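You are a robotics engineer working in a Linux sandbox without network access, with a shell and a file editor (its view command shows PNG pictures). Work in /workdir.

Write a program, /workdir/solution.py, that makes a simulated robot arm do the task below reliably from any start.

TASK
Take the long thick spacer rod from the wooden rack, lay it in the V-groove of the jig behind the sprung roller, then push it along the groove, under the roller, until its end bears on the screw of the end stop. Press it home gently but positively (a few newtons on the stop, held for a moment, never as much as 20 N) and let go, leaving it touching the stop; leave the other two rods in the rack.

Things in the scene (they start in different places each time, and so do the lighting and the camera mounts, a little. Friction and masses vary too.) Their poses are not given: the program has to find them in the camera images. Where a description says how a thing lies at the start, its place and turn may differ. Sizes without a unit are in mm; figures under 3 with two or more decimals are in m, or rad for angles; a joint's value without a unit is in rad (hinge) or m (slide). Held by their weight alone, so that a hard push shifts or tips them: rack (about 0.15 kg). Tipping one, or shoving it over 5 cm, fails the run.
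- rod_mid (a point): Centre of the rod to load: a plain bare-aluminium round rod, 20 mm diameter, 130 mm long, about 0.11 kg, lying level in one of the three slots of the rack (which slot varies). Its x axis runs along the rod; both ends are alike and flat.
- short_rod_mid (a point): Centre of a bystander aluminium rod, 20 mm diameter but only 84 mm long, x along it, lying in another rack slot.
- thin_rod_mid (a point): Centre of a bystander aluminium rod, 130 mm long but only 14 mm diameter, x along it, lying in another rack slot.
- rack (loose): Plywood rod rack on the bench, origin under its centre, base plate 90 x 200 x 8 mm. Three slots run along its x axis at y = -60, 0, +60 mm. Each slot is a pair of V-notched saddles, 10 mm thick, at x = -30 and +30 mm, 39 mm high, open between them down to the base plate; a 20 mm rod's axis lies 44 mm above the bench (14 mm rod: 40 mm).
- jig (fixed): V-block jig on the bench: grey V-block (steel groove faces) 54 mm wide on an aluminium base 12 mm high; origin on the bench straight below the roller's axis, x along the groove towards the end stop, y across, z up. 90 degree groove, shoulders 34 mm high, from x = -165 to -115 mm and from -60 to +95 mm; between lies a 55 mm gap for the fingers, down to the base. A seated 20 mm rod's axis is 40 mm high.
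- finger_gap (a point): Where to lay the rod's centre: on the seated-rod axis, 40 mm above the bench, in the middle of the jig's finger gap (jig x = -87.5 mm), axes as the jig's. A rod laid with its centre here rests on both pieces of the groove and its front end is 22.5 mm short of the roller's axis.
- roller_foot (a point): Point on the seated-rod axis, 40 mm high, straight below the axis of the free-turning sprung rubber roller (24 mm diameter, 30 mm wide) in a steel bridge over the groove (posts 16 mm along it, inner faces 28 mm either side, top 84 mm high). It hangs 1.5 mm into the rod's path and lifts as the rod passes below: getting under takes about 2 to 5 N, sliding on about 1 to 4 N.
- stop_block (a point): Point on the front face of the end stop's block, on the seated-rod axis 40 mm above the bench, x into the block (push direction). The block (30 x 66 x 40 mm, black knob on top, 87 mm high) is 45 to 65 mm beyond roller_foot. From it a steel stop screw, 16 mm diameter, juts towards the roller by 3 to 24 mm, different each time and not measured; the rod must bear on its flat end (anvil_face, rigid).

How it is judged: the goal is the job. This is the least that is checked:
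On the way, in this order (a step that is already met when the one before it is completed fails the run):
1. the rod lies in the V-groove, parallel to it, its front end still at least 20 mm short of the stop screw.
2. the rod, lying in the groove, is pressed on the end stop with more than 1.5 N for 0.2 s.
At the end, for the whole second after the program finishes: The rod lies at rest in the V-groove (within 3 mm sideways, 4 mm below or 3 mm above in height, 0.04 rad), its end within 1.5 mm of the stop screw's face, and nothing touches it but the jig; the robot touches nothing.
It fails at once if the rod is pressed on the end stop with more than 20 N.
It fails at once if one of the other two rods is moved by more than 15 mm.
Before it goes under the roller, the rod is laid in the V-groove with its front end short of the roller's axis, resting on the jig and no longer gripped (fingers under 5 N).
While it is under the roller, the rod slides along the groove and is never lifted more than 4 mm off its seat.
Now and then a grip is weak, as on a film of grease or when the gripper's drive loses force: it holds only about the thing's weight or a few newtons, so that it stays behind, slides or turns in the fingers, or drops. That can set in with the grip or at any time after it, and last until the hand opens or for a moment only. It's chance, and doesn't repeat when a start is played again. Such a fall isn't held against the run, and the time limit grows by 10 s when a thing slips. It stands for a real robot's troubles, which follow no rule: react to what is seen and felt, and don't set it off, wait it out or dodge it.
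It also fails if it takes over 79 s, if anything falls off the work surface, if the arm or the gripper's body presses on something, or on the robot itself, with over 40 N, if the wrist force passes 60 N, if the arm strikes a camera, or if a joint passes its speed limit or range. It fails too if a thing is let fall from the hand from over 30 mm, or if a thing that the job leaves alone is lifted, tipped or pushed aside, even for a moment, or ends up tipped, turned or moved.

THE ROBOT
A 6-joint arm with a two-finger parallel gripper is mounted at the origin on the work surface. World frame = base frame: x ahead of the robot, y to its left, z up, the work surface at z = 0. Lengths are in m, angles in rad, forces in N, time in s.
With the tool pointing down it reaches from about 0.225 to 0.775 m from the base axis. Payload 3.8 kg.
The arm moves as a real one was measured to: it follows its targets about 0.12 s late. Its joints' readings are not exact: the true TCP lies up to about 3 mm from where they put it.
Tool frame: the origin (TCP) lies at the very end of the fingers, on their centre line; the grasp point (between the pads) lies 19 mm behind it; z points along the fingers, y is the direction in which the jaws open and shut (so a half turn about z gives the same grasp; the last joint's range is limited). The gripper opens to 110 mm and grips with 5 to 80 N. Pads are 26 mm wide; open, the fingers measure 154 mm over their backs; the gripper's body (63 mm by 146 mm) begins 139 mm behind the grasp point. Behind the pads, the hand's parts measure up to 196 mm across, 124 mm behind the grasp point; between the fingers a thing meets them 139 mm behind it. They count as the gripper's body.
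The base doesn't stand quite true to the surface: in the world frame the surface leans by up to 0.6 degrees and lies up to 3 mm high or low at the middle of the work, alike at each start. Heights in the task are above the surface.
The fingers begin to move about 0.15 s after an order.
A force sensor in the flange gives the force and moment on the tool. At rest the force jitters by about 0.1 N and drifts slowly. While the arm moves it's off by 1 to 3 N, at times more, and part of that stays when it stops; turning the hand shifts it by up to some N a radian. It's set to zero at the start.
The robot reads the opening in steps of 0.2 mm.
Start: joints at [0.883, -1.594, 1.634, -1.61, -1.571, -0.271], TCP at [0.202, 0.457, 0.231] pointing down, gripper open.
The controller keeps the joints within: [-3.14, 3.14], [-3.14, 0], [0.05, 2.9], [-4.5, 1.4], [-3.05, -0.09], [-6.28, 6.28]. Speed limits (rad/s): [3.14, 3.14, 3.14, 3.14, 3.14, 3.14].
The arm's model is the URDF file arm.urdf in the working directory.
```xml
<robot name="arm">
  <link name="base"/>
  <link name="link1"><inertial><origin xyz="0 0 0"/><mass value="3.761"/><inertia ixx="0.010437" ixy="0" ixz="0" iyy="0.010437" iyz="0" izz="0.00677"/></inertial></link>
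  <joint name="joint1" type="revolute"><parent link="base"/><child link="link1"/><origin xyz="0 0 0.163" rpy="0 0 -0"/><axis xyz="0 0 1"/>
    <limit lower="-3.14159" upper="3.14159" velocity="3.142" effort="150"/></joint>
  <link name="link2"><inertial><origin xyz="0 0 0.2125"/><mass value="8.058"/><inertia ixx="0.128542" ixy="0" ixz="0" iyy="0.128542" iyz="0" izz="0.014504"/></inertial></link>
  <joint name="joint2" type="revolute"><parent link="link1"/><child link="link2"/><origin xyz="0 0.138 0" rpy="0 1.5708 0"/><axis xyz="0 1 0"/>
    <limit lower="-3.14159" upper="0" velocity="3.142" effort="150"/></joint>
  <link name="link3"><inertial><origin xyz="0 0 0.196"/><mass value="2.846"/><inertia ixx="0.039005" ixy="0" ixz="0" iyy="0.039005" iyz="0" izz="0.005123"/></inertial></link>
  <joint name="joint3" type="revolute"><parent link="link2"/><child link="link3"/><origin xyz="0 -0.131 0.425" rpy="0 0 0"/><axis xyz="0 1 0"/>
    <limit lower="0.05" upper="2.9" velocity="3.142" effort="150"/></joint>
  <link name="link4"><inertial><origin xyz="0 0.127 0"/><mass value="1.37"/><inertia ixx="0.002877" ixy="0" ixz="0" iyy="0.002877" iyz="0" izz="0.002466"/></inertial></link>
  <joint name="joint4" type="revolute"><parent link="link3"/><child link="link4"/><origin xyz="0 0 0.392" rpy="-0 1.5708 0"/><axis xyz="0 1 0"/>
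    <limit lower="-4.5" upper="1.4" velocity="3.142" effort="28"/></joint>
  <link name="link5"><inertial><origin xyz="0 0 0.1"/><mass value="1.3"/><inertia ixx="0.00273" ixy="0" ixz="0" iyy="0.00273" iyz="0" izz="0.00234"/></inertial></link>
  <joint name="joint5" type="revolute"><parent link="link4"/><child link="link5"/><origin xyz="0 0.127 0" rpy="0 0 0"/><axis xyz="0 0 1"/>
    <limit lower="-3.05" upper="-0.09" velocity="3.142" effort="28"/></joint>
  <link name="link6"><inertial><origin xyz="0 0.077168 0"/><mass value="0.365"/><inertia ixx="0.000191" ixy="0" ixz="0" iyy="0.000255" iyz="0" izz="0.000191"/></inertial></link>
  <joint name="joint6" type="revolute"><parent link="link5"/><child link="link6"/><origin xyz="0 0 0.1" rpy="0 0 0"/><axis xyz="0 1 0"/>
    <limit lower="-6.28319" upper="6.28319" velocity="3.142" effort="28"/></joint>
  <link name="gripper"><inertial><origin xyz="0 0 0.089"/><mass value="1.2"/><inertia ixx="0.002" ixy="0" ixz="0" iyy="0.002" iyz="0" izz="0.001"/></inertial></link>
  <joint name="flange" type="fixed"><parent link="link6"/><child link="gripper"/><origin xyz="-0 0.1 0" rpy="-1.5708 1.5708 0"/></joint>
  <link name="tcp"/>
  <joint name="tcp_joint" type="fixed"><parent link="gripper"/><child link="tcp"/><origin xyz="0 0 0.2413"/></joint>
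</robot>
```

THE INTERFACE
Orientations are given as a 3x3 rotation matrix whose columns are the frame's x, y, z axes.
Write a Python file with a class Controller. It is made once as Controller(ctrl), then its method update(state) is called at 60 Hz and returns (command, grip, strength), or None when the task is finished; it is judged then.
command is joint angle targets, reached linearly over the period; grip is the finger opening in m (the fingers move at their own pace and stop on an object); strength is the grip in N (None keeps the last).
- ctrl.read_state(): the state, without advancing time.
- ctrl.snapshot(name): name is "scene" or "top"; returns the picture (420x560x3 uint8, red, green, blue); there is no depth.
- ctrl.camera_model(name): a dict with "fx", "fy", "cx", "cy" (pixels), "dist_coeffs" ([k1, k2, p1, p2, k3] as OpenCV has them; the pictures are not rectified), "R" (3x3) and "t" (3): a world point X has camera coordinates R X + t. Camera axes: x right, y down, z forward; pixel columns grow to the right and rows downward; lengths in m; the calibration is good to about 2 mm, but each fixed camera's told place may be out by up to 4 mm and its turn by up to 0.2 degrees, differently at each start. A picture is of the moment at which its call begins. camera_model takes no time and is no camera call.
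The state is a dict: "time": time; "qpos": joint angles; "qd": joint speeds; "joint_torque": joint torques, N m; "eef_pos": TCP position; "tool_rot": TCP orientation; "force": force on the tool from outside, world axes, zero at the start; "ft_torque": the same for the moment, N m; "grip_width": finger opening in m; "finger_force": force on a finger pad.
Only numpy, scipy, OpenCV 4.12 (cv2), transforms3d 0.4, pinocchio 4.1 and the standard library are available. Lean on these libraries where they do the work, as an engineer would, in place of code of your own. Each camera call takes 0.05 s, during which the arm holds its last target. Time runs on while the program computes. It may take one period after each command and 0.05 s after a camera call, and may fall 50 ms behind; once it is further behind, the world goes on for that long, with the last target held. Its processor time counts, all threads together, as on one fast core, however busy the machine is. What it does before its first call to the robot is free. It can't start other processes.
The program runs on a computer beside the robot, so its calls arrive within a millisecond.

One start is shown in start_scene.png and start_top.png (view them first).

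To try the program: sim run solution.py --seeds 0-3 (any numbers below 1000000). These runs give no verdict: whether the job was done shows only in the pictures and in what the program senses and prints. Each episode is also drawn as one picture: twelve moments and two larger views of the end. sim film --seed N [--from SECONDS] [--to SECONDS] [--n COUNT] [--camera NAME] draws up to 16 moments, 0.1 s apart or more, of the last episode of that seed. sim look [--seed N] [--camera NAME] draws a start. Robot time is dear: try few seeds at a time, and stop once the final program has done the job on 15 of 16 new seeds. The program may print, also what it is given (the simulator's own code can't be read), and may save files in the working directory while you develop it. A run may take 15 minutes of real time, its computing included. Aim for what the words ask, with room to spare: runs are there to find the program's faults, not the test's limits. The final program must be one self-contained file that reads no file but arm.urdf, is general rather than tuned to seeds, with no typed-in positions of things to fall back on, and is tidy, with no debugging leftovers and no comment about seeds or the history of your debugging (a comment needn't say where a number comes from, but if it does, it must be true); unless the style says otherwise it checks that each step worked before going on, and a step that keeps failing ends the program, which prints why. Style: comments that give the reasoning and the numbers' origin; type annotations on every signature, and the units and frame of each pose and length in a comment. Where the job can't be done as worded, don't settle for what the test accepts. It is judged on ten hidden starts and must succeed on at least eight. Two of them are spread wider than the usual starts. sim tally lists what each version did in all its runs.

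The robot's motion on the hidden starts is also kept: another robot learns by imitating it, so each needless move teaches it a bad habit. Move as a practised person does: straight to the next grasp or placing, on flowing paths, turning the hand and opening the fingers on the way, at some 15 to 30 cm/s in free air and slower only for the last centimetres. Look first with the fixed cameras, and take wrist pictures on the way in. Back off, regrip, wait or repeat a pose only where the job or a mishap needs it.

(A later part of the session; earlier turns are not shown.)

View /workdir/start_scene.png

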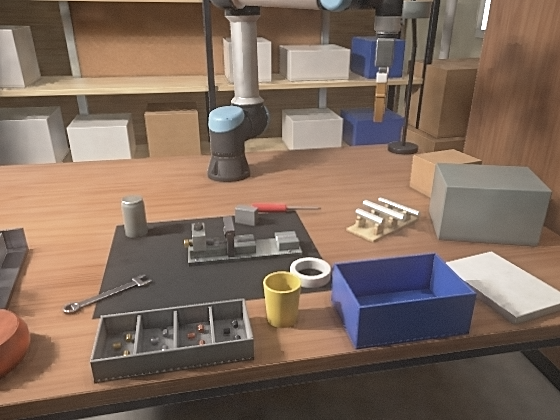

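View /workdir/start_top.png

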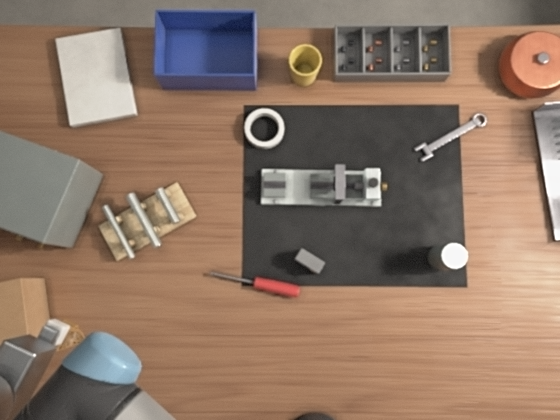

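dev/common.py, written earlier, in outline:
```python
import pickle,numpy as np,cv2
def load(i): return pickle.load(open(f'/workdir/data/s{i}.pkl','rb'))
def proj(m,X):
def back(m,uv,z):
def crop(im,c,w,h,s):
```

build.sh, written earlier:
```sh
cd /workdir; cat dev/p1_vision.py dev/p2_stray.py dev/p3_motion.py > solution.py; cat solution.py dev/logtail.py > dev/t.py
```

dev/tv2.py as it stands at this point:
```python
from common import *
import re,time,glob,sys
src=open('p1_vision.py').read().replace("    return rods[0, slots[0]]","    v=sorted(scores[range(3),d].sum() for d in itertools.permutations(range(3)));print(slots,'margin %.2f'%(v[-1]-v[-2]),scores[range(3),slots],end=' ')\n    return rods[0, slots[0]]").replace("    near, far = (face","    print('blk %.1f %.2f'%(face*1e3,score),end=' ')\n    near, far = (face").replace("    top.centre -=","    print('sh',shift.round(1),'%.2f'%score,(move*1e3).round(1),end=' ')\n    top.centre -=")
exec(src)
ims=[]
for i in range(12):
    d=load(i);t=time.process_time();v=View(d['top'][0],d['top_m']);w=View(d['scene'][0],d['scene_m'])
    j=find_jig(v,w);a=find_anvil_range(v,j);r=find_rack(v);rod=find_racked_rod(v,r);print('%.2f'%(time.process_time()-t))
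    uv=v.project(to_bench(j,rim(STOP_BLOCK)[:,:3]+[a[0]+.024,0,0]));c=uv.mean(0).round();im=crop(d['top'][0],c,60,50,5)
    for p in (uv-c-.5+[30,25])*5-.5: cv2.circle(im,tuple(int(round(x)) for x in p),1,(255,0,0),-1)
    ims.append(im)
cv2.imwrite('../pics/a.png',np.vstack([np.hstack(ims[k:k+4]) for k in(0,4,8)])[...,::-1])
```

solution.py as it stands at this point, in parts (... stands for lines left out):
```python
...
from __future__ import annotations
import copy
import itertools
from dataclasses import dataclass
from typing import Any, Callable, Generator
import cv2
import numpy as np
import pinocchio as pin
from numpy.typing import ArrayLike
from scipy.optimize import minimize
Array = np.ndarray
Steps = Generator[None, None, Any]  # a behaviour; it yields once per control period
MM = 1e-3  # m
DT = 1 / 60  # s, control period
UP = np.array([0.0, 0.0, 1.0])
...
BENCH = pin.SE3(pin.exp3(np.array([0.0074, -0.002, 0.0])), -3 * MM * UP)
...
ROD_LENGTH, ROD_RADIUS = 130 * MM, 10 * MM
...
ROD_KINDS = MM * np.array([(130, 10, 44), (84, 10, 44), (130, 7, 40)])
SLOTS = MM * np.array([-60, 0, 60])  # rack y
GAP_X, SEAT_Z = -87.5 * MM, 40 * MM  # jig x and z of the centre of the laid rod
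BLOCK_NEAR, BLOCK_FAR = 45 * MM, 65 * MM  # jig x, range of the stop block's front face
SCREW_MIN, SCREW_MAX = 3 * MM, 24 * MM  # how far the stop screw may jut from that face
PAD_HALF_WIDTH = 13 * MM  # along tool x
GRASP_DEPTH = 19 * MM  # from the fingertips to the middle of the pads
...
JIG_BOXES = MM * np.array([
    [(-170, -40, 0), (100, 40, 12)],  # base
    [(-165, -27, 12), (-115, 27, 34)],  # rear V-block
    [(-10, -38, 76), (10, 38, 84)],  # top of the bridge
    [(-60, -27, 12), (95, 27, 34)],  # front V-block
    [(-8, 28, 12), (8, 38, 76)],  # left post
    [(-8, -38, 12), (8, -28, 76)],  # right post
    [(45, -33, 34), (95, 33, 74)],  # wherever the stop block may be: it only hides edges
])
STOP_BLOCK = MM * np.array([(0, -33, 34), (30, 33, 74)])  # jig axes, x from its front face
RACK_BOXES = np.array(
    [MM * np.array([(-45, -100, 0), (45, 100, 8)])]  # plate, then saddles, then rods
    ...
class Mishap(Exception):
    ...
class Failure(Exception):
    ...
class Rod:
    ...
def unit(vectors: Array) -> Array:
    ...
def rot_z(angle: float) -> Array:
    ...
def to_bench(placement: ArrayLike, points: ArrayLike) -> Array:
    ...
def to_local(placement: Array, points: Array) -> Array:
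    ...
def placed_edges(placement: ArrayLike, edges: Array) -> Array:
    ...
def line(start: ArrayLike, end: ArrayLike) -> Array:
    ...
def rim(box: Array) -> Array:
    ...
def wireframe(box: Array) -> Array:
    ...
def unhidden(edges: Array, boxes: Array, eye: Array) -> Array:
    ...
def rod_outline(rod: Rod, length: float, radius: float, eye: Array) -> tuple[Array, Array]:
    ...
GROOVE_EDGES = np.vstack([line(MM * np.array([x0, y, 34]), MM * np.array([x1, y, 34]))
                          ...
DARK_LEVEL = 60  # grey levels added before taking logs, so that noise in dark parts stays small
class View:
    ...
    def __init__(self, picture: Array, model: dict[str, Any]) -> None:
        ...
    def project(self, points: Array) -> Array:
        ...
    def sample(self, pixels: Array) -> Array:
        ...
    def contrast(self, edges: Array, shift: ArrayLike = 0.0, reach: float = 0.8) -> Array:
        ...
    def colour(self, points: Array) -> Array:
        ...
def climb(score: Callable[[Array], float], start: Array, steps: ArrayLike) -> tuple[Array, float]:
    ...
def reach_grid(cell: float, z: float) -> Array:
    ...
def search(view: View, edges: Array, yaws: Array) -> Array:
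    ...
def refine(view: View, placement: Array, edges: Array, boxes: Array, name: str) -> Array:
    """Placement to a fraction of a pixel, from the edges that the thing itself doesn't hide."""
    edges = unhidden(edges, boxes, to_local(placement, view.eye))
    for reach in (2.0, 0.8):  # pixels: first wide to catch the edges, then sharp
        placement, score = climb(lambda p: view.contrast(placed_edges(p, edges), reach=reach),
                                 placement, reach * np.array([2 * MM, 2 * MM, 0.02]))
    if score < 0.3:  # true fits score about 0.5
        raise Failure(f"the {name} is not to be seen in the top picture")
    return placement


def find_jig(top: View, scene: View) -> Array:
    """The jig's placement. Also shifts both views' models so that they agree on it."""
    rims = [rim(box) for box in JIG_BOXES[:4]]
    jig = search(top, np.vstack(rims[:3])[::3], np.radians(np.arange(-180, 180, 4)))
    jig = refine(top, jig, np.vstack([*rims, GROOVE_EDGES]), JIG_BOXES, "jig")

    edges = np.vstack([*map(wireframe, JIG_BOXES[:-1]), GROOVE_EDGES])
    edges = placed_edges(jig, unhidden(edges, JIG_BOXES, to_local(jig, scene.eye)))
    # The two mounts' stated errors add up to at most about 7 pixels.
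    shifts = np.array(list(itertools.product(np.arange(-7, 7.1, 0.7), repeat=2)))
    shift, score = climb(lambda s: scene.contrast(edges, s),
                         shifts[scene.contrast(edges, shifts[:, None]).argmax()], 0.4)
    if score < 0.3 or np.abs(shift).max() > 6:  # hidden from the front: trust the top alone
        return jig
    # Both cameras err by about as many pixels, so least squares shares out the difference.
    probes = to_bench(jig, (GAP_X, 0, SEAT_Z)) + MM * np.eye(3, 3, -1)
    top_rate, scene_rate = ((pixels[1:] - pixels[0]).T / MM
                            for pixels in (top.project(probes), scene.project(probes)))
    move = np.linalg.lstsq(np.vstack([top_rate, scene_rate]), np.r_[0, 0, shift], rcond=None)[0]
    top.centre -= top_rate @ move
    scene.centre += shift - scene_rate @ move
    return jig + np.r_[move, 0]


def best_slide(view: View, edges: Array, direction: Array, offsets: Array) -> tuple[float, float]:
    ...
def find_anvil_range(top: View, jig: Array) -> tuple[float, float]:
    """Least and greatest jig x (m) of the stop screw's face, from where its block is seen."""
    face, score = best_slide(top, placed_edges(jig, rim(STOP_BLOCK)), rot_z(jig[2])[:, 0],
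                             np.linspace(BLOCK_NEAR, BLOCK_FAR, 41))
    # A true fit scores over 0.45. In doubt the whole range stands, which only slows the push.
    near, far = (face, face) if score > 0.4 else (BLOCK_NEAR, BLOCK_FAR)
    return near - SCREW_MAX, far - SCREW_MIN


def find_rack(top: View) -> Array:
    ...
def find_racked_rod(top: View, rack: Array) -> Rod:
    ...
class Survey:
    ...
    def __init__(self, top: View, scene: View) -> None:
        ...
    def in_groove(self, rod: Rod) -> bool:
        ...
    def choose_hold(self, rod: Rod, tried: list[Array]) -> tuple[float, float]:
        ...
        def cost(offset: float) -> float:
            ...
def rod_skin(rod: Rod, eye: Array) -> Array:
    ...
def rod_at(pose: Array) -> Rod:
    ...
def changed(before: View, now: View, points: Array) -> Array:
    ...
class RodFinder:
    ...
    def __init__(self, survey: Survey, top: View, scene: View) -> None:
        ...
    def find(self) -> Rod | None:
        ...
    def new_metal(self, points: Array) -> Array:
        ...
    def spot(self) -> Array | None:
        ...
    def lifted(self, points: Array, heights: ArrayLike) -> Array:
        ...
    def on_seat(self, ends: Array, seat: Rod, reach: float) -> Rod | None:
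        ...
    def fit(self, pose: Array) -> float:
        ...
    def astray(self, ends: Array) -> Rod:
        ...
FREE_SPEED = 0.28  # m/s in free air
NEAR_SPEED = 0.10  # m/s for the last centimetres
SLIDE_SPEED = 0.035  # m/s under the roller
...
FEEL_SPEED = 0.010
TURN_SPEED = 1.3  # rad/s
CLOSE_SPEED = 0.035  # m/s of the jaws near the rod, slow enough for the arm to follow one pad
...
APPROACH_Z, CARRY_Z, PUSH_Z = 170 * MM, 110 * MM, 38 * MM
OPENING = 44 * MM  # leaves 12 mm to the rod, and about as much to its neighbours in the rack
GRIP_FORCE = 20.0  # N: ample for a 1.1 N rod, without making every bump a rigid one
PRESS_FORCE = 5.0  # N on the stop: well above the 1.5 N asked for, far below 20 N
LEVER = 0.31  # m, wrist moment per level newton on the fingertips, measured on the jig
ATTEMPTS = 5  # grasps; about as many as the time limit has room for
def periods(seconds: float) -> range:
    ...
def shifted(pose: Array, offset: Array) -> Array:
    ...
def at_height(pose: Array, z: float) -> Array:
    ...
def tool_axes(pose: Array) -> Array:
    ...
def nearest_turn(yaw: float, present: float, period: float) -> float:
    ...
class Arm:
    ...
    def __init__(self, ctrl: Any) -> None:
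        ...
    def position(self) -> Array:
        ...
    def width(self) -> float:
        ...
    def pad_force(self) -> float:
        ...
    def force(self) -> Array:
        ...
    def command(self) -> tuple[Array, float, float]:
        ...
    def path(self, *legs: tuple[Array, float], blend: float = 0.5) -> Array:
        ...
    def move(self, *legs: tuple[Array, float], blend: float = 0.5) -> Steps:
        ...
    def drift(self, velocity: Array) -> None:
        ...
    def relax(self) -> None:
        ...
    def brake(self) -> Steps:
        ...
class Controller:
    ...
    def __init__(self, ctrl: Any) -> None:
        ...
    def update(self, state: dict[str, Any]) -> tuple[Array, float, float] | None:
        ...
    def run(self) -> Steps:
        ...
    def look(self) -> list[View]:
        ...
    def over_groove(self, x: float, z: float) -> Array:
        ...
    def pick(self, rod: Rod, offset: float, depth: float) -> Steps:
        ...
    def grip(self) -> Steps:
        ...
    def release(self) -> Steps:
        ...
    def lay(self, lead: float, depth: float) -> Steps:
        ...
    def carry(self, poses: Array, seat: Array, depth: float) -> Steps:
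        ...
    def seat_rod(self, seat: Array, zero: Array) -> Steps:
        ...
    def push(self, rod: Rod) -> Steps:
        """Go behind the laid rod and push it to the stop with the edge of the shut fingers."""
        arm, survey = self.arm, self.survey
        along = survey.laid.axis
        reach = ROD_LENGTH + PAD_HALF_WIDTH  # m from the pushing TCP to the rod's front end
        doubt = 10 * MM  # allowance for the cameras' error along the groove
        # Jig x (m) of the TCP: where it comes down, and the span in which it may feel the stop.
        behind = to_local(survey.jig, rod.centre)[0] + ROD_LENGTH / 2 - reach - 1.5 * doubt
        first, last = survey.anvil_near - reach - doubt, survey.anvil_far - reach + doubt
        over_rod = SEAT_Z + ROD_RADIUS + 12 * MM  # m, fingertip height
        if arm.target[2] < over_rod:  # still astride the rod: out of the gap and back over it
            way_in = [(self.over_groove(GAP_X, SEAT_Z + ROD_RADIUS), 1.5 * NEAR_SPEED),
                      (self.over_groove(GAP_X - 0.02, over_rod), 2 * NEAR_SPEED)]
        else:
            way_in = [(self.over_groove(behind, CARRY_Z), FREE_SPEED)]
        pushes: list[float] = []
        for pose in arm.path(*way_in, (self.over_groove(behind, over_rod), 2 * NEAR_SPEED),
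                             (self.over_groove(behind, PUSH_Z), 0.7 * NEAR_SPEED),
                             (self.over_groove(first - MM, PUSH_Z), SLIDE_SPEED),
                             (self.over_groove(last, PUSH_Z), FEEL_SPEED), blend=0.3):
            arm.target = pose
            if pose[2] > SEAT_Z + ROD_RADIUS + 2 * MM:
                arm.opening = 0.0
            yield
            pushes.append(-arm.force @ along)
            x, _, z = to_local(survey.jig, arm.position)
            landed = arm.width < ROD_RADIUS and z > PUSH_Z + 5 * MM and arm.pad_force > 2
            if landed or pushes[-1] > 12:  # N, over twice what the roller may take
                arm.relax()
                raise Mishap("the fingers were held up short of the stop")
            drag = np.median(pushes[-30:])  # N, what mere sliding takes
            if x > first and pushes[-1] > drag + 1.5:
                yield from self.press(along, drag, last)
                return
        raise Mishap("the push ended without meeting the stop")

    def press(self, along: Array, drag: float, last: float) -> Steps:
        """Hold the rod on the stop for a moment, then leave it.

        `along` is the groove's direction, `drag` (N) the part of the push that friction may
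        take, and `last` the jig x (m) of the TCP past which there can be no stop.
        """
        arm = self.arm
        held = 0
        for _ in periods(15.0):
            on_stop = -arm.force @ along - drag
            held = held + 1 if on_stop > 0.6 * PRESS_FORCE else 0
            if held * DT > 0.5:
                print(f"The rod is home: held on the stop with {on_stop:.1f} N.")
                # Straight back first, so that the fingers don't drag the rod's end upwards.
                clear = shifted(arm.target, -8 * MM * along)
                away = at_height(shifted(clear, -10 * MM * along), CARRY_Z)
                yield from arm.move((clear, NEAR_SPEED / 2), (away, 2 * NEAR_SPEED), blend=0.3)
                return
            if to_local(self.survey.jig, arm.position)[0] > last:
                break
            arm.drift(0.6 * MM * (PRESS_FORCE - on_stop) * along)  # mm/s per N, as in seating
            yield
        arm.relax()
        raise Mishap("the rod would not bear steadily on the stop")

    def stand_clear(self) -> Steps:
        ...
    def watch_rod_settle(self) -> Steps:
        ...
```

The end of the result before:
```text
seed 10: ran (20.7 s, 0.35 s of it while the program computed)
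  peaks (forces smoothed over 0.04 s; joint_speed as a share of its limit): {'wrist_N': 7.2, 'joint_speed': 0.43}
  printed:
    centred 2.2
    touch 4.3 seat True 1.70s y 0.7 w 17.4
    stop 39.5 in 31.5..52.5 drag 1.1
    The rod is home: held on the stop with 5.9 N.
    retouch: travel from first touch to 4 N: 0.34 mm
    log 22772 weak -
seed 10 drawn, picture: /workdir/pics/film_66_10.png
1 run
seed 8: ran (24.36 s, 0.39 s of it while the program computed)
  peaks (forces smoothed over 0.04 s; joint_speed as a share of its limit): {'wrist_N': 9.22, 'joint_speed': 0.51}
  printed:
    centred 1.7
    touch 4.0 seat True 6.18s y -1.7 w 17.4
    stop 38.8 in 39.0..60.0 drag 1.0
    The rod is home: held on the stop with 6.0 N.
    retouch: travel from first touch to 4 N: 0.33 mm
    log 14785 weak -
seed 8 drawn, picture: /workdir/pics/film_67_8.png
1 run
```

```bash
cd /workdir; python3 - <<'E'
def edit(fn,pairs):
    s=open(fn).read()
    for a,b in pairs:
        assert s.count(a)==1,a
        s=s.replace(a,b)
    open(fn,'w').write(s)
edit('dev/p1_vision.py',[
("errors add up to at most about 7 pixels.","errors can add up to some 8 pixels."),
("np.arange(-7, 7.1, 0.7)","np.linspace(-8, 8, 23)"),
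("np.abs(shift).max() > 6:","np.abs(shift).max() > 8:"),
("    if score < 0.3:  # true","    if score < 0.25:  # true"),
("A true fit scores over 0.45.","True fits score about 0.55."),
])
edit('dev/p3_motion.py',[
("doubt = 10 * MM  # allowance","doubt = 12 * MM  # allowance"),
("- reach - 1.5 * doubt","- reach - 1.25 * doubt"),
("on_stop > 0.6 * PRESS_FORCE","on_stop > 0.8 * PRESS_FORCE"),
("# mm/s per N, as in seating","# gain in mm/s per N"),
("        for pose in arm.path(*way_in, ","        # One flowing path: down behind the rod, briskly under the roller, slowly to the stop.\n        for pose in arm.path(*way_in, "),
])
E
sh dev/build.sh; awk 'length>100' solution.py; wc -l solution.py; python3 - <<'E'
import ast
for n in ast.walk(ast.parse(open('/workdir/solution.py').read())):
    if isinstance(n,ast.FunctionDef) and (n.returns is None or any(a.annotation is None and a.arg!='self' for a in n.args.args)): print(n.name)
E
sed -n '/^class Controller/,$p' solution.py; sim run solution.py --seeds 1000-1007
```

```text
912 solution.py
class Controller:
    """Does the job step by step; after a mishap it looks for the rod and carries on from there."""

    def __init__(self, ctrl: Any) -> None:
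        cv2.setNumThreads(1)  # every thread's time is charged, so more of them gain nothing
        self.ctrl = ctrl
        self.arm = Arm(ctrl)
        self.survey: Survey  # made from the first pictures
        self.groove_y = 0.0  # m, jig y at which the groove was felt
        self.tried: list[Array] = []  # m, points on the rod where the fingers found no room
        self.script = self.run()

    def update(self, state: dict[str, Any]) -> tuple[Array, float, float] | None:
        """One control period: joint targets (rad), opening (m) and grip (N), or None at the end."""
        self.arm.state = state
        last_target = self.arm.target
        try:
            next(self.script)
            self.arm.previous = last_target
            return self.arm.command()
        except StopIteration:
            return None
        except Failure as reason:
            print(f"Giving up: {reason}.")
            return None

    def run(self) -> Steps:
        """The whole job."""
        self.survey = Survey(*self.look())
        rod, hold = self.survey.racked, (0.0, GRASP_DEPTH)
        for attempt in range(1, ATTEMPTS + 1):
            try:
                if not self.survey.in_groove(rod):
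                    lead = yield from self.pick(rod, *hold)
                    rod = yield from self.lay(lead, hold[1])
                yield from self.push(rod)
                return
            except Mishap as mishap:
                print(f"At {self.arm.state['time']:.1f} s {mishap}.")
                yield from self.stand_clear()
                if attempt == ATTEMPTS:
                    raise Failure(f"{ATTEMPTS} attempts failed; in the last, {mishap}") from mishap
            rod = yield from self.watch_rod_settle()
            hold = self.survey.choose_hold(rod, self.tried)

    def look(self) -> list[View]:
        """New views from the top and the scene camera."""
        return [View(self.ctrl.snapshot(name), self.ctrl.camera_model(name))
                for name in ("top", "scene")]

    def over_groove(self, x: float, z: float) -> Array:
        """The pose at jig x and z (m) with the jaws across the groove, by the shorter turn."""
        jig = self.survey.jig
        return np.r_[to_bench(jig, (x, self.groove_y, z)),
                     nearest_turn(jig[2], self.arm.target[3], np.pi), 0]

    def pick(self, rod: Rod, offset: float, depth: float) -> Steps:
        """Grip the rod `offset` m along its axis, the tips `depth` m past it.

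        Returns how far (m) the hand is ahead of the rod's centre along tool x.
        """
        arm = self.arm
        yaw = nearest_turn(np.arctan2(rod.axis[1], rod.axis[0]), arm.target[3], np.pi)
        sense = np.sign(rod.axis @ rot_z(yaw)[:, 0])
        place = rod.centre + offset * rod.axis
        grasp = np.r_[place, yaw, np.arcsin(sense * rod.axis[2])]
        inward = tool_axes(grasp)[:, 2]
        grasp = shifted(grasp, depth * inward)
        # Beside a strayed rod the fingers may land on something, so they must be able to stop.
        last_speed = NEAR_SPEED if depth == GRASP_DEPTH else 2 * FEEL_SPEED
        arm.opening = OPENING
        for pose in arm.path((at_height(shifted(grasp, -0.04 * inward), APPROACH_Z), FREE_SPEED),
                             (shifted(grasp, -0.04 * inward), FREE_SPEED), (grasp, last_speed)):
            arm.target = pose
            yield
            if arm.pad_force > 1.0:
                arm.relax()
                self.tried.append(place)
                raise Mishap("the fingers met something on the way down to the rod")
        for _ in range(3):
            if (yield from self.grip()):
                return sense * offset
            print(f"At {arm.state['time']:.1f} s the grip felt weak; gripping again.")
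            yield from self.release()
        raise Mishap("the grip stayed weak")

    def grip(self) -> Steps:
        """Close on the rod without shoving it, and tell whether the grip is firm.

        Once one pad touches, the hand moves so that this pad stands still while the other
        comes on; the cameras' error would otherwise drag the light rack along.
        """
        arm = self.arm
        start, across = arm.target, tool_axes(arm.target)[:, 1]
        zero, side, first_width = arm.force, 0.0, 0.0
        # The order runs 0.15 s ahead of the fingers, and they take a little longer to squeeze.
        for order in np.arange(34 * MM, 4 * MM, -CLOSE_SPEED * DT):
            arm.opening = order
            yield
            sideways = (arm.force - zero) @ across
            if arm.pad_force < 0.05:
                zero = arm.force
            elif not side and abs(sideways) > 0.2:
                side, first_width = np.sign(sideways), max(arm.width, 2 * ROD_RADIUS)
            closed = first_width - max(arm.width, 2 * ROD_RADIUS)
            arm.target = shifted(start, side * across * closed / 2)
            if arm.pad_force > 0.8 * GRIP_FORCE or arm.width < ROD_RADIUS:
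                break
        arm.opening = 0.0  # so that the fingers snap shut, and tell, if the rod is lost
        # The pads give, so that the 20 mm rod reads about 17 mm and the thin one would read 11.
        if not 14 * MM < arm.width < 22 * MM:
            raise Mishap(f"the fingers closed to {arm.width / MM:.0f} mm, which is not the rod")
        return arm.pad_force > 0.8 * GRIP_FORCE

    def release(self) -> Steps:
        """Open the fingers; they are off the rod by the time the lagging arm moves."""
        self.arm.opening = OPENING
        for _ in periods(0.25):
            yield

    def lay(self, lead: float, depth: float) -> Steps:
        """Carry the rod to the jig and leave it in the groove; returns where it lies.

        The hand is `lead` m ahead of the rod's centre, the tips `depth` m below its axis.
        """
        arm, jig, laid = self.arm, self.survey.jig, self.survey.laid
        seat = self.over_groove(GAP_X, SEAT_Z - depth)
        if abs(lead) > 5 * MM:  # the fingers need the gap, so the longer part must point back
            seat[3] = nearest_turn(jig[2] + np.pi * (lead < 0), arm.target[3], 2 * np.pi)
        poses = arm.path((shifted(arm.target, 0.015 * UP), NEAR_SPEED),
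                         (at_height(arm.target, CARRY_Z), FREE_SPEED),
                         (at_height(seat, CARRY_Z), FREE_SPEED),
                         (shifted(seat, 0.04 * UP), 2 * NEAR_SPEED),
                         (shifted(seat, 7 * MM * UP), NEAR_SPEED),
                         (shifted(seat, -6 * MM * UP), 0.8 * FEEL_SPEED))
        zero = yield from self.carry(poses, seat, depth)
        seated = yield from self.seat_rod(seat, zero)
        arm.relax()
        yield from self.release()
        if not seated:
            raise Mishap("the rod could not be felt to settle in the groove")
        return Rod(laid.centre - lead * tool_axes(seat)[:, 0], laid.axis)

    def carry(self, poses: Array, seat: Array, depth: float) -> Steps:
        """Follow the poses until the rod lands near the `seat` pose; returns the idle force (N).

        Once the grip has been felt to falter, the rod may hang up to `depth` m lower in the
        fingers, so the hand slows down that much sooner.
        """
        arm = self.arm
        forces: list[Array] = []
        progress, faltered, first_width = 0.0, False, arm.width
        while progress < len(poses) - 1:
            step = poses[int(progress) + 1] - poses[int(progress)]
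            arm.target = poses[int(progress)] + progress % 1 * step
            yield
            if arm.width < ROD_RADIUS:
                yield from arm.brake()
                raise Mishap("the rod slipped out of the fingers")
            faltered |= arm.pad_force < 0.7 * GRIP_FORCE or arm.width < first_width - MM
            forces.append(arm.force)
            zero = np.median(forces[-24:], axis=0)  # follows the sensor's wandering offset
            distance = np.linalg.norm(arm.target[:3] - seat[:3])
            # The rod should land in the last 4 mm. Higher up, the limit (N) must clear the
            # noise of the moving sensor.
            limit = 1.5 if distance < 5 * MM else 4.5
            if distance < 0.045 and np.mean(forces[-2:], axis=0)[2] - zero[2] > limit:
                break
            speed = np.linalg.norm(step[:3]) / DT
            wary_speed = 2 * FEEL_SPEED + 5 * max(0.0, distance - depth)
            progress += wary_speed / speed if faltered and speed > wary_speed else 1
        return zero

    def seat_rod(self, seat: Array, zero: Array) -> Steps:
        """Let the groove steer the rod down to the `seat` pose; tell whether it got there.

        `zero` is the force (N) read in free air. The first sideways push shows which way the
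        groove's middle is; a flat shoulder gives no such hint, so a wrong guess is reversed
        after 10 mm. The rod is in when it is down at the seat's height or, should it have
        slid in the fingers, when the far flank pushes back harder than friction could.
        """
        arm = self.arm
        across = rot_z(self.survey.jig[2])[:, 1]
        side = 0.0
        for _ in periods(8.0):
            force, apart = arm.force - zero, arm.position - seat[:3]
            sideways, pressing = force @ across, force[2] > 0.8
            on_far_flank = force[2] > 3 and -side * sideways > 1 + 0.6 * force[2]
            if on_far_flank or (pressing and apart[2] < MM):
                self.groove_y += apart @ across
                return True
            if apart[2] < -5 * MM or arm.width < ROD_RADIUS:
                break
            if not side and force[2] > 2.5:
                side = np.sign(sideways)
            if side * (apart @ across) > 10 * MM:
                side = -side
            # Aim at 8 N downwards. The gains, in mm/s per N, are low enough for the arm's lag.
            steer = 0.8 * MM * sideways + 6 * MM * side * pressing
            arm.drift(steer * across + 0.5 * MM * (force[2] - 8) * UP)
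            yield
        return False

    def push(self, rod: Rod) -> Steps:
        """Go behind the laid rod and push it to the stop with the edge of the shut fingers."""
        arm, survey = self.arm, self.survey
        along = survey.laid.axis
        reach = ROD_LENGTH + PAD_HALF_WIDTH  # m from the pushing TCP to the rod's front end
        doubt = 12 * MM  # allowance for the cameras' error along the groove
        # Jig x (m) of the TCP: where it comes down, and the span in which it may feel the stop.
        behind = to_local(survey.jig, rod.centre)[0] + ROD_LENGTH / 2 - reach - 1.25 * doubt
        first, last = survey.anvil_near - reach - doubt, survey.anvil_far - reach + doubt
        over_rod = SEAT_Z + ROD_RADIUS + 12 * MM  # m, fingertip height
        if arm.target[2] < over_rod:  # still astride the rod: out of the gap and back over it
            way_in = [(self.over_groove(GAP_X, SEAT_Z + ROD_RADIUS), 1.5 * NEAR_SPEED),
                      (self.over_groove(GAP_X - 0.02, over_rod), 2 * NEAR_SPEED)]
        else:
            way_in = [(self.over_groove(behind, CARRY_Z), FREE_SPEED)]
        pushes: list[float] = []
        # One flowing path: down behind the rod, briskly under the roller, slowly to the stop.
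        for pose in arm.path(*way_in, (self.over_groove(behind, over_rod), 2 * NEAR_SPEED),
                             (self.over_groove(behind, PUSH_Z), 0.7 * NEAR_SPEED),
                             (self.over_groove(first - MM, PUSH_Z), SLIDE_SPEED),
                             (self.over_groove(last, PUSH_Z), FEEL_SPEED), blend=0.3):
            arm.target = pose
            if pose[2] > SEAT_Z + ROD_RADIUS + 2 * MM:
                arm.opening = 0.0
            yield
            pushes.append(-arm.force @ along)
            x, _, z = to_local(survey.jig, arm.position)
            landed = arm.width < ROD_RADIUS and z > PUSH_Z + 5 * MM and arm.pad_force > 2
            if landed or pushes[-1] > 12:  # N, over twice what the roller may take
                arm.relax()
                raise Mishap("the fingers were held up short of the stop")
            drag = np.median(pushes[-30:])  # N, what mere sliding takes
            if x > first and pushes[-1] > drag + 1.5:
                yield from self.press(along, drag, last)
                return
        raise Mishap("the push ended without meeting the stop")

    def press(self, along: Array, drag: float, last: float) -> Steps:
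        """Hold the rod on the stop for a moment, then leave it.

        `along` is the groove's direction, `drag` (N) the part of the push that friction may
        take, and `last` the jig x (m) of the TCP past which there can be no stop.
        """
        arm = self.arm
        held = 0
        for _ in periods(15.0):
            on_stop = -arm.force @ along - drag
            held = held + 1 if on_stop > 0.8 * PRESS_FORCE else 0
            if held * DT > 0.5:
                print(f"The rod is home: held on the stop with {on_stop:.1f} N.")
                # Straight back first, so that the fingers don't drag the rod's end upwards.
                clear = shifted(arm.target, -8 * MM * along)
                away = at_height(shifted(clear, -10 * MM * along), CARRY_Z)
                yield from arm.move((clear, NEAR_SPEED / 2), (away, 2 * NEAR_SPEED), blend=0.3)
                return
            if to_local(self.survey.jig, arm.position)[0] > last:
                break
            arm.drift(0.6 * MM * (PRESS_FORCE - on_stop) * along)  # gain in mm/s per N
            yield
        arm.relax()
        raise Mishap("the rod would not bear steadily on the stop")

    def stand_clear(self) -> Steps:
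        """Let go, and go back to the start pose, where the arm hides nothing from the cameras."""
        arm = self.arm
        if arm.opening < OPENING and arm.width > 3 * MM:  # told to shut, yet held apart
            yield from self.release()
        yield from arm.move((shifted(arm.target, 0.015 * UP), NEAR_SPEED),
                            (at_height(arm.target, APPROACH_Z), FREE_SPEED), (arm.home, FREE_SPEED))

    def watch_rod_settle(self) -> Steps:
        """Returns the rod once two looks in a row agree, for a fallen rod may still be rolling."""
        earlier = None
        for _ in range(20):
            for _ in periods(0.15):
                yield
            rod = RodFinder(self.survey, *self.look()).find()
            if rod and earlier and np.linalg.norm(rod.centre - earlier.centre) < 2 * MM:
                return rod
            earlier = rod
        raise Failure("the rod is not to be seen lying still anywhere")
seed 1000: ran (15.07 s, 0.36 s of it while the program computed)
  peaks (forces smoothed over 0.04 s; joint_speed as a share of its limit): {'wrist_N': 7.74, 'joint_speed': 0.59}
  printed:
    The rod is home: held on the stop with 5.7 N.
seed 1001: ran (14.37 s, 0.35 s of it while the program computed)
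  peaks (forces smoothed over 0.04 s; joint_speed as a share of its limit): {'wrist_N': 5.59, 'joint_speed': 0.22}
  printed:
    The rod is home: held on the stop with 4.8 N.
seed 1002: ran (15.51 s, 0.33 s of it while the program computed)
  peaks (forces smoothed over 0.04 s; joint_speed as a share of its limit): {'wrist_N': 8.23, 'joint_speed': 0.58}
  printed:
    The rod is home: held on the stop with 5.8 N.
seed 1003: ran (16.89 s, 0.38 s of it while the program computed)
  peaks (forces smoothed over 0.04 s; joint_speed as a share of its limit): {'wrist_N': 8.33, 'joint_speed': 0.54}
  printed:
    The rod is home: held on the stop with 5.8 N.
seed 1004: ran (14.44 s, 0.38 s of it while the program computed)
  peaks (forces smoothed over 0.04 s; joint_speed as a share of its limit): {'wrist_N': 8.46, 'joint_speed': 0.52}
  printed:
    The rod is home: held on the stop with 5.7 N.
seed 1005: ran (15.87 s, 0.42 s of it while the program computed)
  peaks (forces smoothed over 0.04 s; joint_speed as a share of its limit): {'wrist_N': 7.57, 'joint_speed': 0.43}
  printed:
    The rod is home: held on the stop with 5.8 N.
seed 1006: ran (16.12 s, 0.37 s of it while the program computed)
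  peaks (forces smoothed over 0.04 s; joint_speed as a share of its limit): {'wrist_N': 7.69, 'joint_speed': 0.21}
  printed:
    The rod is home: held on the stop with 5.8 N.
seed 1007: ran (21.05 s, 1.15 s of it while the program computed)
  peaks (forces smoothed over 0.04 s; joint_speed as a share of its limit): {'wrist_N': 5.58, 'joint_speed': 0.3}
  printed:
    At 4.0 s the rod slipped out of the fingers.
    The rod is home: held on the stop with 4.9 N.
seed 1000 drawn, picture: /workdir/pics/film_75_1000.png
seed 1001 drawn, picture: /workdir/pics/film_75_1001.png
seed 1002 drawn, picture: /workdir/pics/film_75_1002.png
seed 1003 drawn, picture: /workdir/pics/film_75_1003.png
seed 1004 drawn, picture: /workdir/pics/film_75_1004.png
seed 1005 drawn, picture: /workdir/pics/film_75_1005.png
seed 1006 drawn, picture: /workdir/pics/film_75_1006.png
seed 1007 drawn, picture: /workdir/pics/film_75_1007.png
8 run
```

```bash
cd /workdir; sim run solution.py --seeds 1008-1015 | grep -v drawn; python3 - <<'E'
import cv2,glob,numpy as np
ims=[]
for s in range(1000,1016):
    im=cv2.imread(sorted(glob.glob(f'pics/film_*_{s}.png'))[-1])[855:1015,720:1080];im=cv2.resize(im,None,fx=1.75,fy=1.75,interpolation=cv2.INTER_CUBIC);cv2.putText(im,str(s),(4,18),0,.6,(0,0,0),2);ims.append(im)
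ims+=[ims[0]*0]*2
cv2.imwrite('pics/a.png',np.vstack([np.hstack(ims[k:k+3]) for k in range(0,18,3)]))
E
sim film --seed 1007 --from 3 --to 13 --n 12; sim tally | tail -30
```

View /workdir/pics/a.png

```text
seed 1008: ran (15.7 s, 0.4 s of it while the program computed)
  peaks (forces smoothed over 0.04 s; joint_speed as a share of its limit): {'wrist_N': 7.9, 'joint_speed': 0.43}
  printed:
    The rod is home: held on the stop with 5.7 N.
seed 1009: ran (14.17 s, 0.38 s of it while the program computed)
  peaks (forces smoothed over 0.04 s; joint_speed as a share of its limit): {'wrist_N': 6.84, 'joint_speed': 0.36}
  printed:
    The rod is home: held on the stop with 5.8 N.
seed 1010: ran (14.86 s, 0.39 s of it while the program computed)
  peaks (forces smoothed over 0.04 s; joint_speed as a share of its limit): {'wrist_N': 8.38, 'joint_speed': 0.27}
  printed:
    The rod is home: held on the stop with 5.8 N.
seed 1011: ran (16.08 s, 0.4 s of it while the program computed)
  peaks (forces smoothed over 0.04 s; joint_speed as a share of its limit): {'wrist_N': 5.65, 'joint_speed': 0.48}
  printed:
    The rod is home: held on the stop with 4.9 N.
seed 1012: ran (16.5 s, 0.42 s of it while the program computed)
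  peaks (forces smoothed over 0.04 s; joint_speed as a share of its limit): {'wrist_N': 9.15, 'joint_speed': 0.51}
  printed:
    The rod is home: held on the stop with 5.7 N.
seed 1013: ran (15.67 s, 0.38 s of it while the program computed)
  peaks (forces smoothed over 0.04 s; joint_speed as a share of its limit): {'wrist_N': 7.63, 'joint_speed': 0.46}
  printed:
    The rod is home: held on the stop with 5.8 N.
seed 1014: ran (15.37 s, 0.43 s of it while the program computed)
  peaks (forces smoothed over 0.04 s; joint_speed as a share of its limit): {'wrist_N': 8.77, 'joint_speed': 0.55}
  printed:
    The rod is home: held on the stop with 5.7 N.
seed 1015: ran (14.54 s, 0.39 s of it while the program computed)
  peaks (forces smoothed over 0.04 s; joint_speed as a share of its limit): {'wrist_N': 6.96, 'joint_speed': 0.52}
  printed:
    The rod is home: held on the stop with 5.8 N.
8 run
picture: /workdir/pics/part_0_1007.png
versions 1-10: 33 runs
version 11, dev/d.py: 1 runs, on seeds 15; peak wrist force 7 N, highest fall 76 mm, largest shift of a thing to be left alone 1 mm
version 12, dev/d.py: 1 runs, on seeds 16; peak wrist force 8 N, highest fall 61 mm, largest shift of a thing to be left alone 1 mm
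version 13, dev/d.py: 1 runs, on seeds 17; peak wrist force 7 N, highest fall 25 mm, largest shift of a thing to be left alone 2 mm
version 14, dev/d.py: 1 runs, on seeds 18; peak wrist force 8 N, highest fall 60 mm, largest shift of a thing to be left alone 1 mm
version 15, dev/d.py: 1 runs, on seeds 19; peak wrist force 7 N, highest fall 67 mm, largest shift of a thing to be left alone 53 mm
version 16, dev/d.py: 1 runs, on seeds 20; peak wrist force 7 N, highest fall 97 mm, largest shift of a thing to be left alone 1 mm
version 17, dev/d.py: 1 runs, on seeds 21; peak wrist force 8 N, highest fall 51 mm, largest shift of a thing to be left alone 0 mm
version 18, dev/d.py: 1 runs, on seeds 22; peak wrist force 7 N, highest fall 74 mm, largest shift of a thing to be left alone 4 mm
version 19, dev/capture.py: 24 runs, on seeds 100-123; peak wrist force 0 N, highest fall 0 mm, largest shift of a thing to be left alone 0 mm
version 20, dev/e.py: 1 runs, on seeds 10; peak wrist force 7 N, highest fall 0 mm, largest shift of a thing to be left alone 1 mm
version 21, dev/e.py: 1 runs, on seeds 8; peak wrist force 9 N, highest fall 0 mm, largest shift of a thing to be left alone 1 mm
version 22, solution.py as it stands: 16 runs, on seeds 1000-1015; peak wrist force 9 N, highest fall 0 mm, largest shift of a thing to be left alone 1 mm
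```

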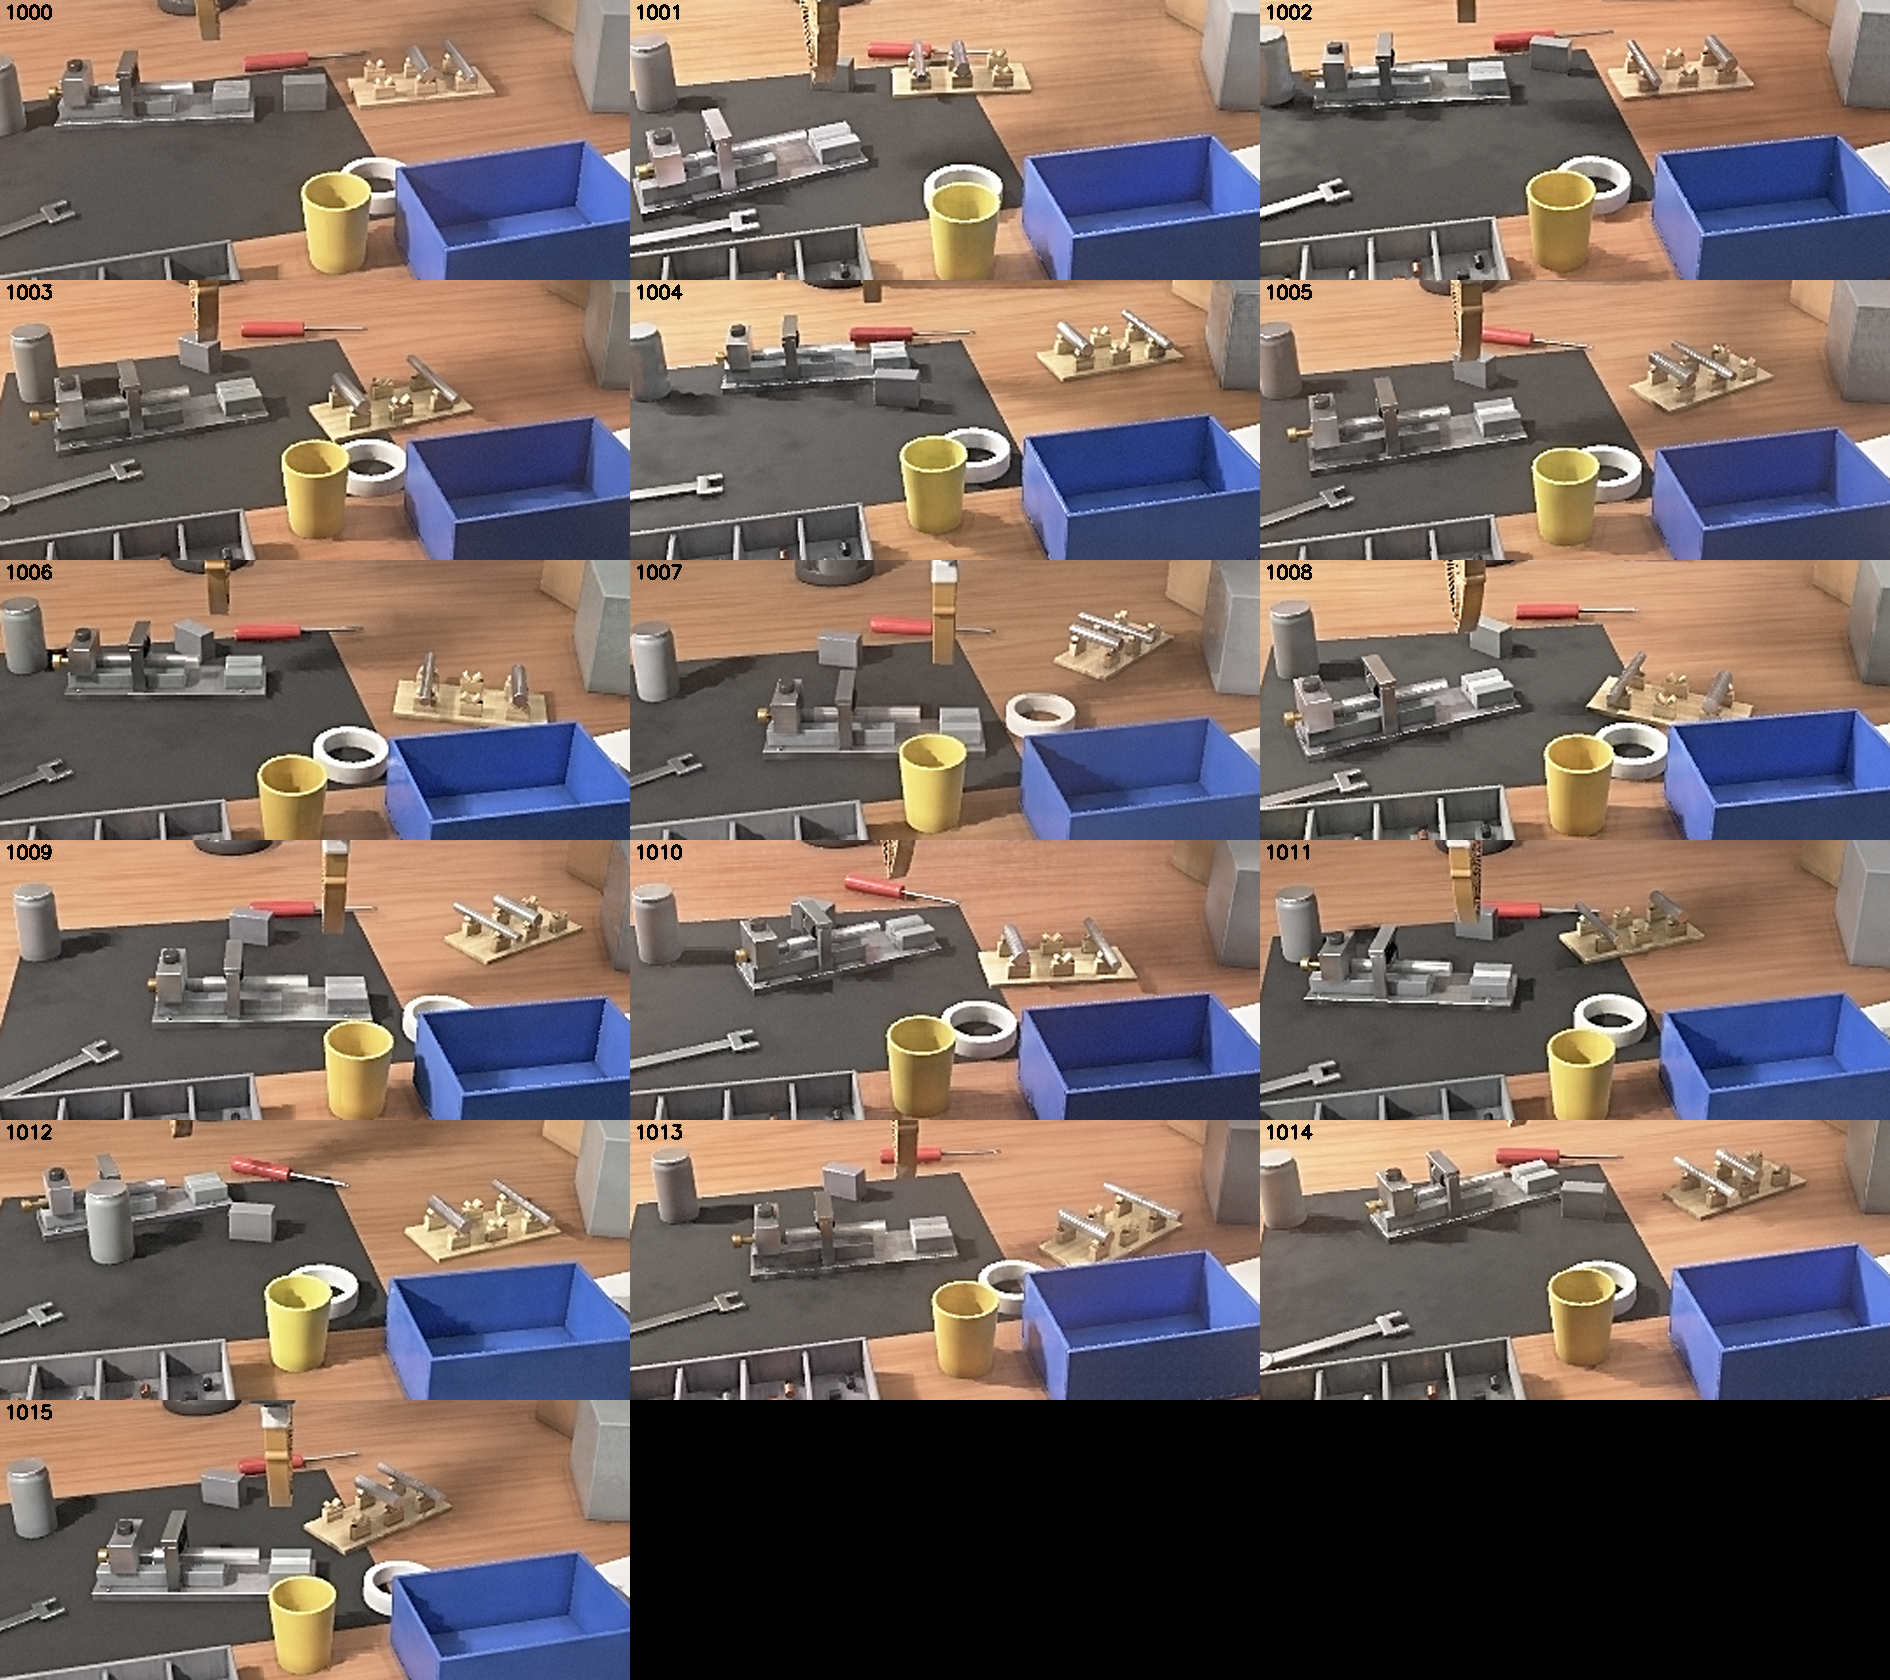

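```bash
cd /workdir; sim film --seed 19 --from 4.7 --to 6.2 --n 8; cd dev; python3 - <<'E'
from common import *
import glob
fs=sorted(glob.glob('../data/s39604_*.pkl'));print(fs)
ims=[cv2.resize(pickle.load(open(f,'rb'))['top'][0][110:260,90:260],None,fx=3,fy=3,interpolation=cv2.INTER_CUBIC) for f in (fs[0],fs[1],fs[-1])]
cv2.imwrite('../pics/b.png',np.hstack(ims)[...,::-1])
E
```

View /workdir/pics/b.png

View /workdir/pics/part_0_1007.png

```text
picture: /workdir/pics/part_1_19.png
['../data/s39604_0.pkl', '../data/s39604_1.pkl', '../data/s39604_2.pkl', '../data/s39604_3.pkl', '../data/s39604_4.pkl']
```

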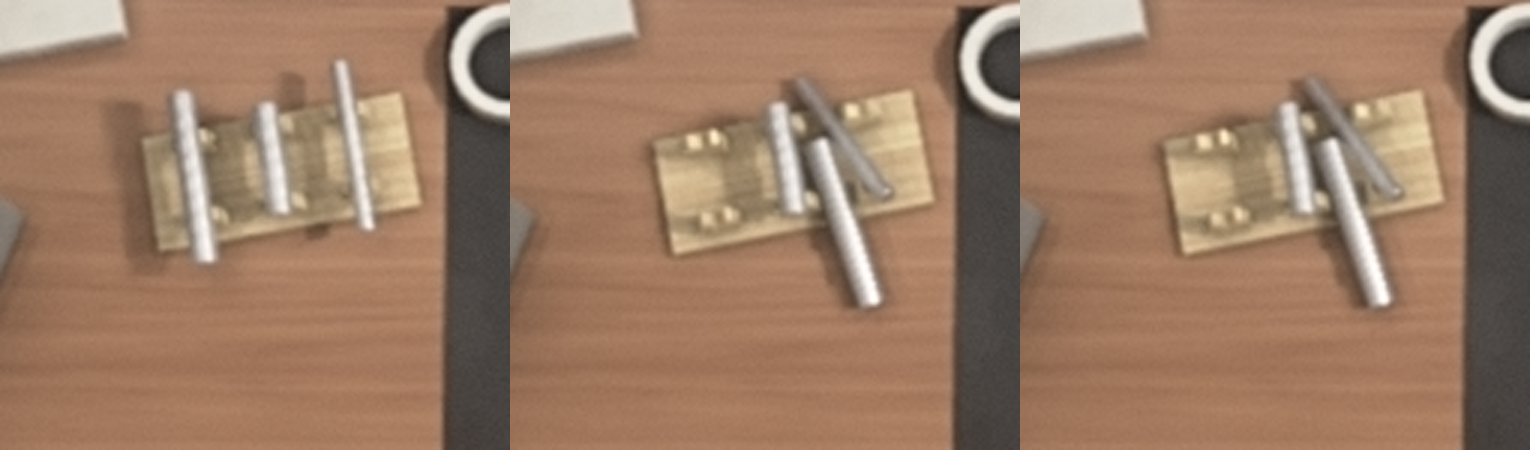

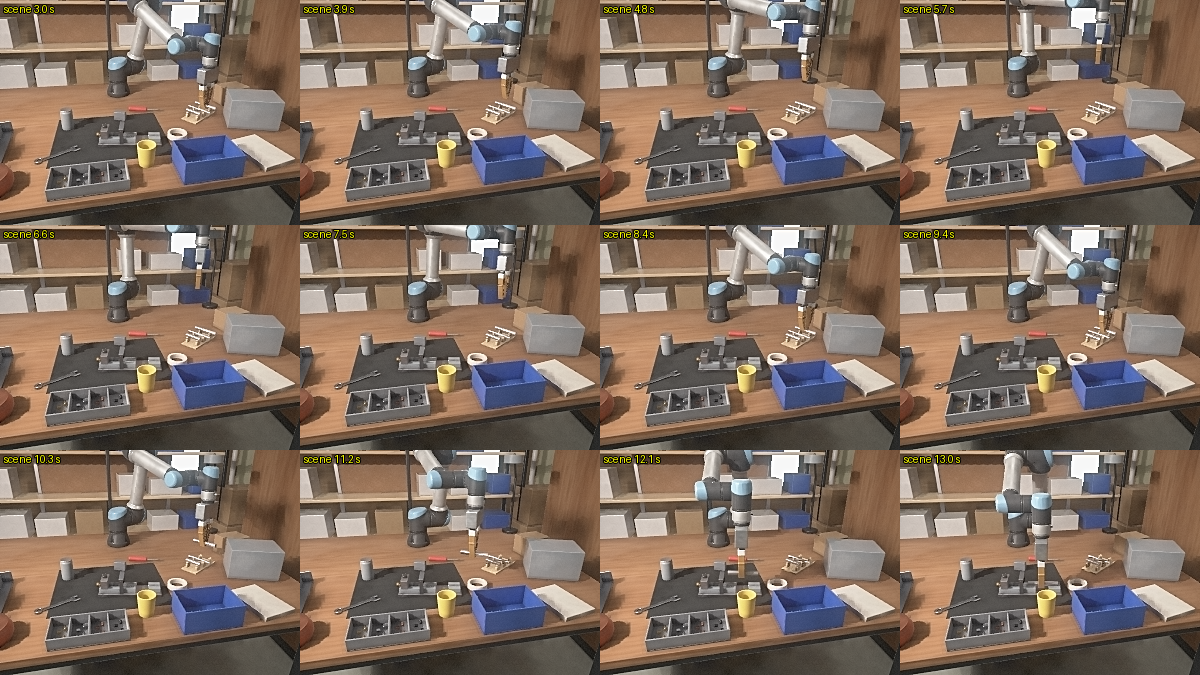

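```bash
cd /workdir; python3 - <<'E'
import cv2,numpy as np
cv2.imwrite('pics/b.png',np.vstack([cv2.imread(f'pics/{f}.png')[760:1030] for f in('film_31_12','film_32_13','film_33_14')]))
E
grep -n -i -E "seed|debug|pickle|open\(" solution.py
```

View /workdir/pics/b.png

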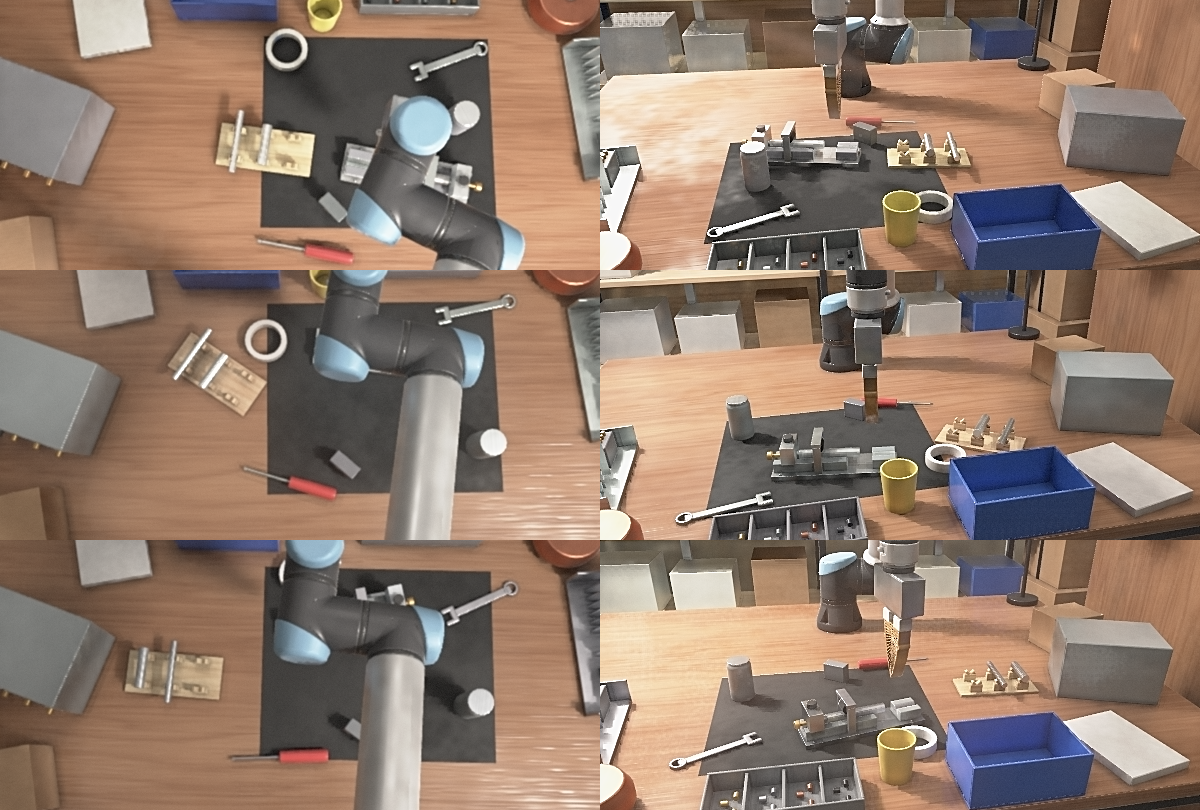

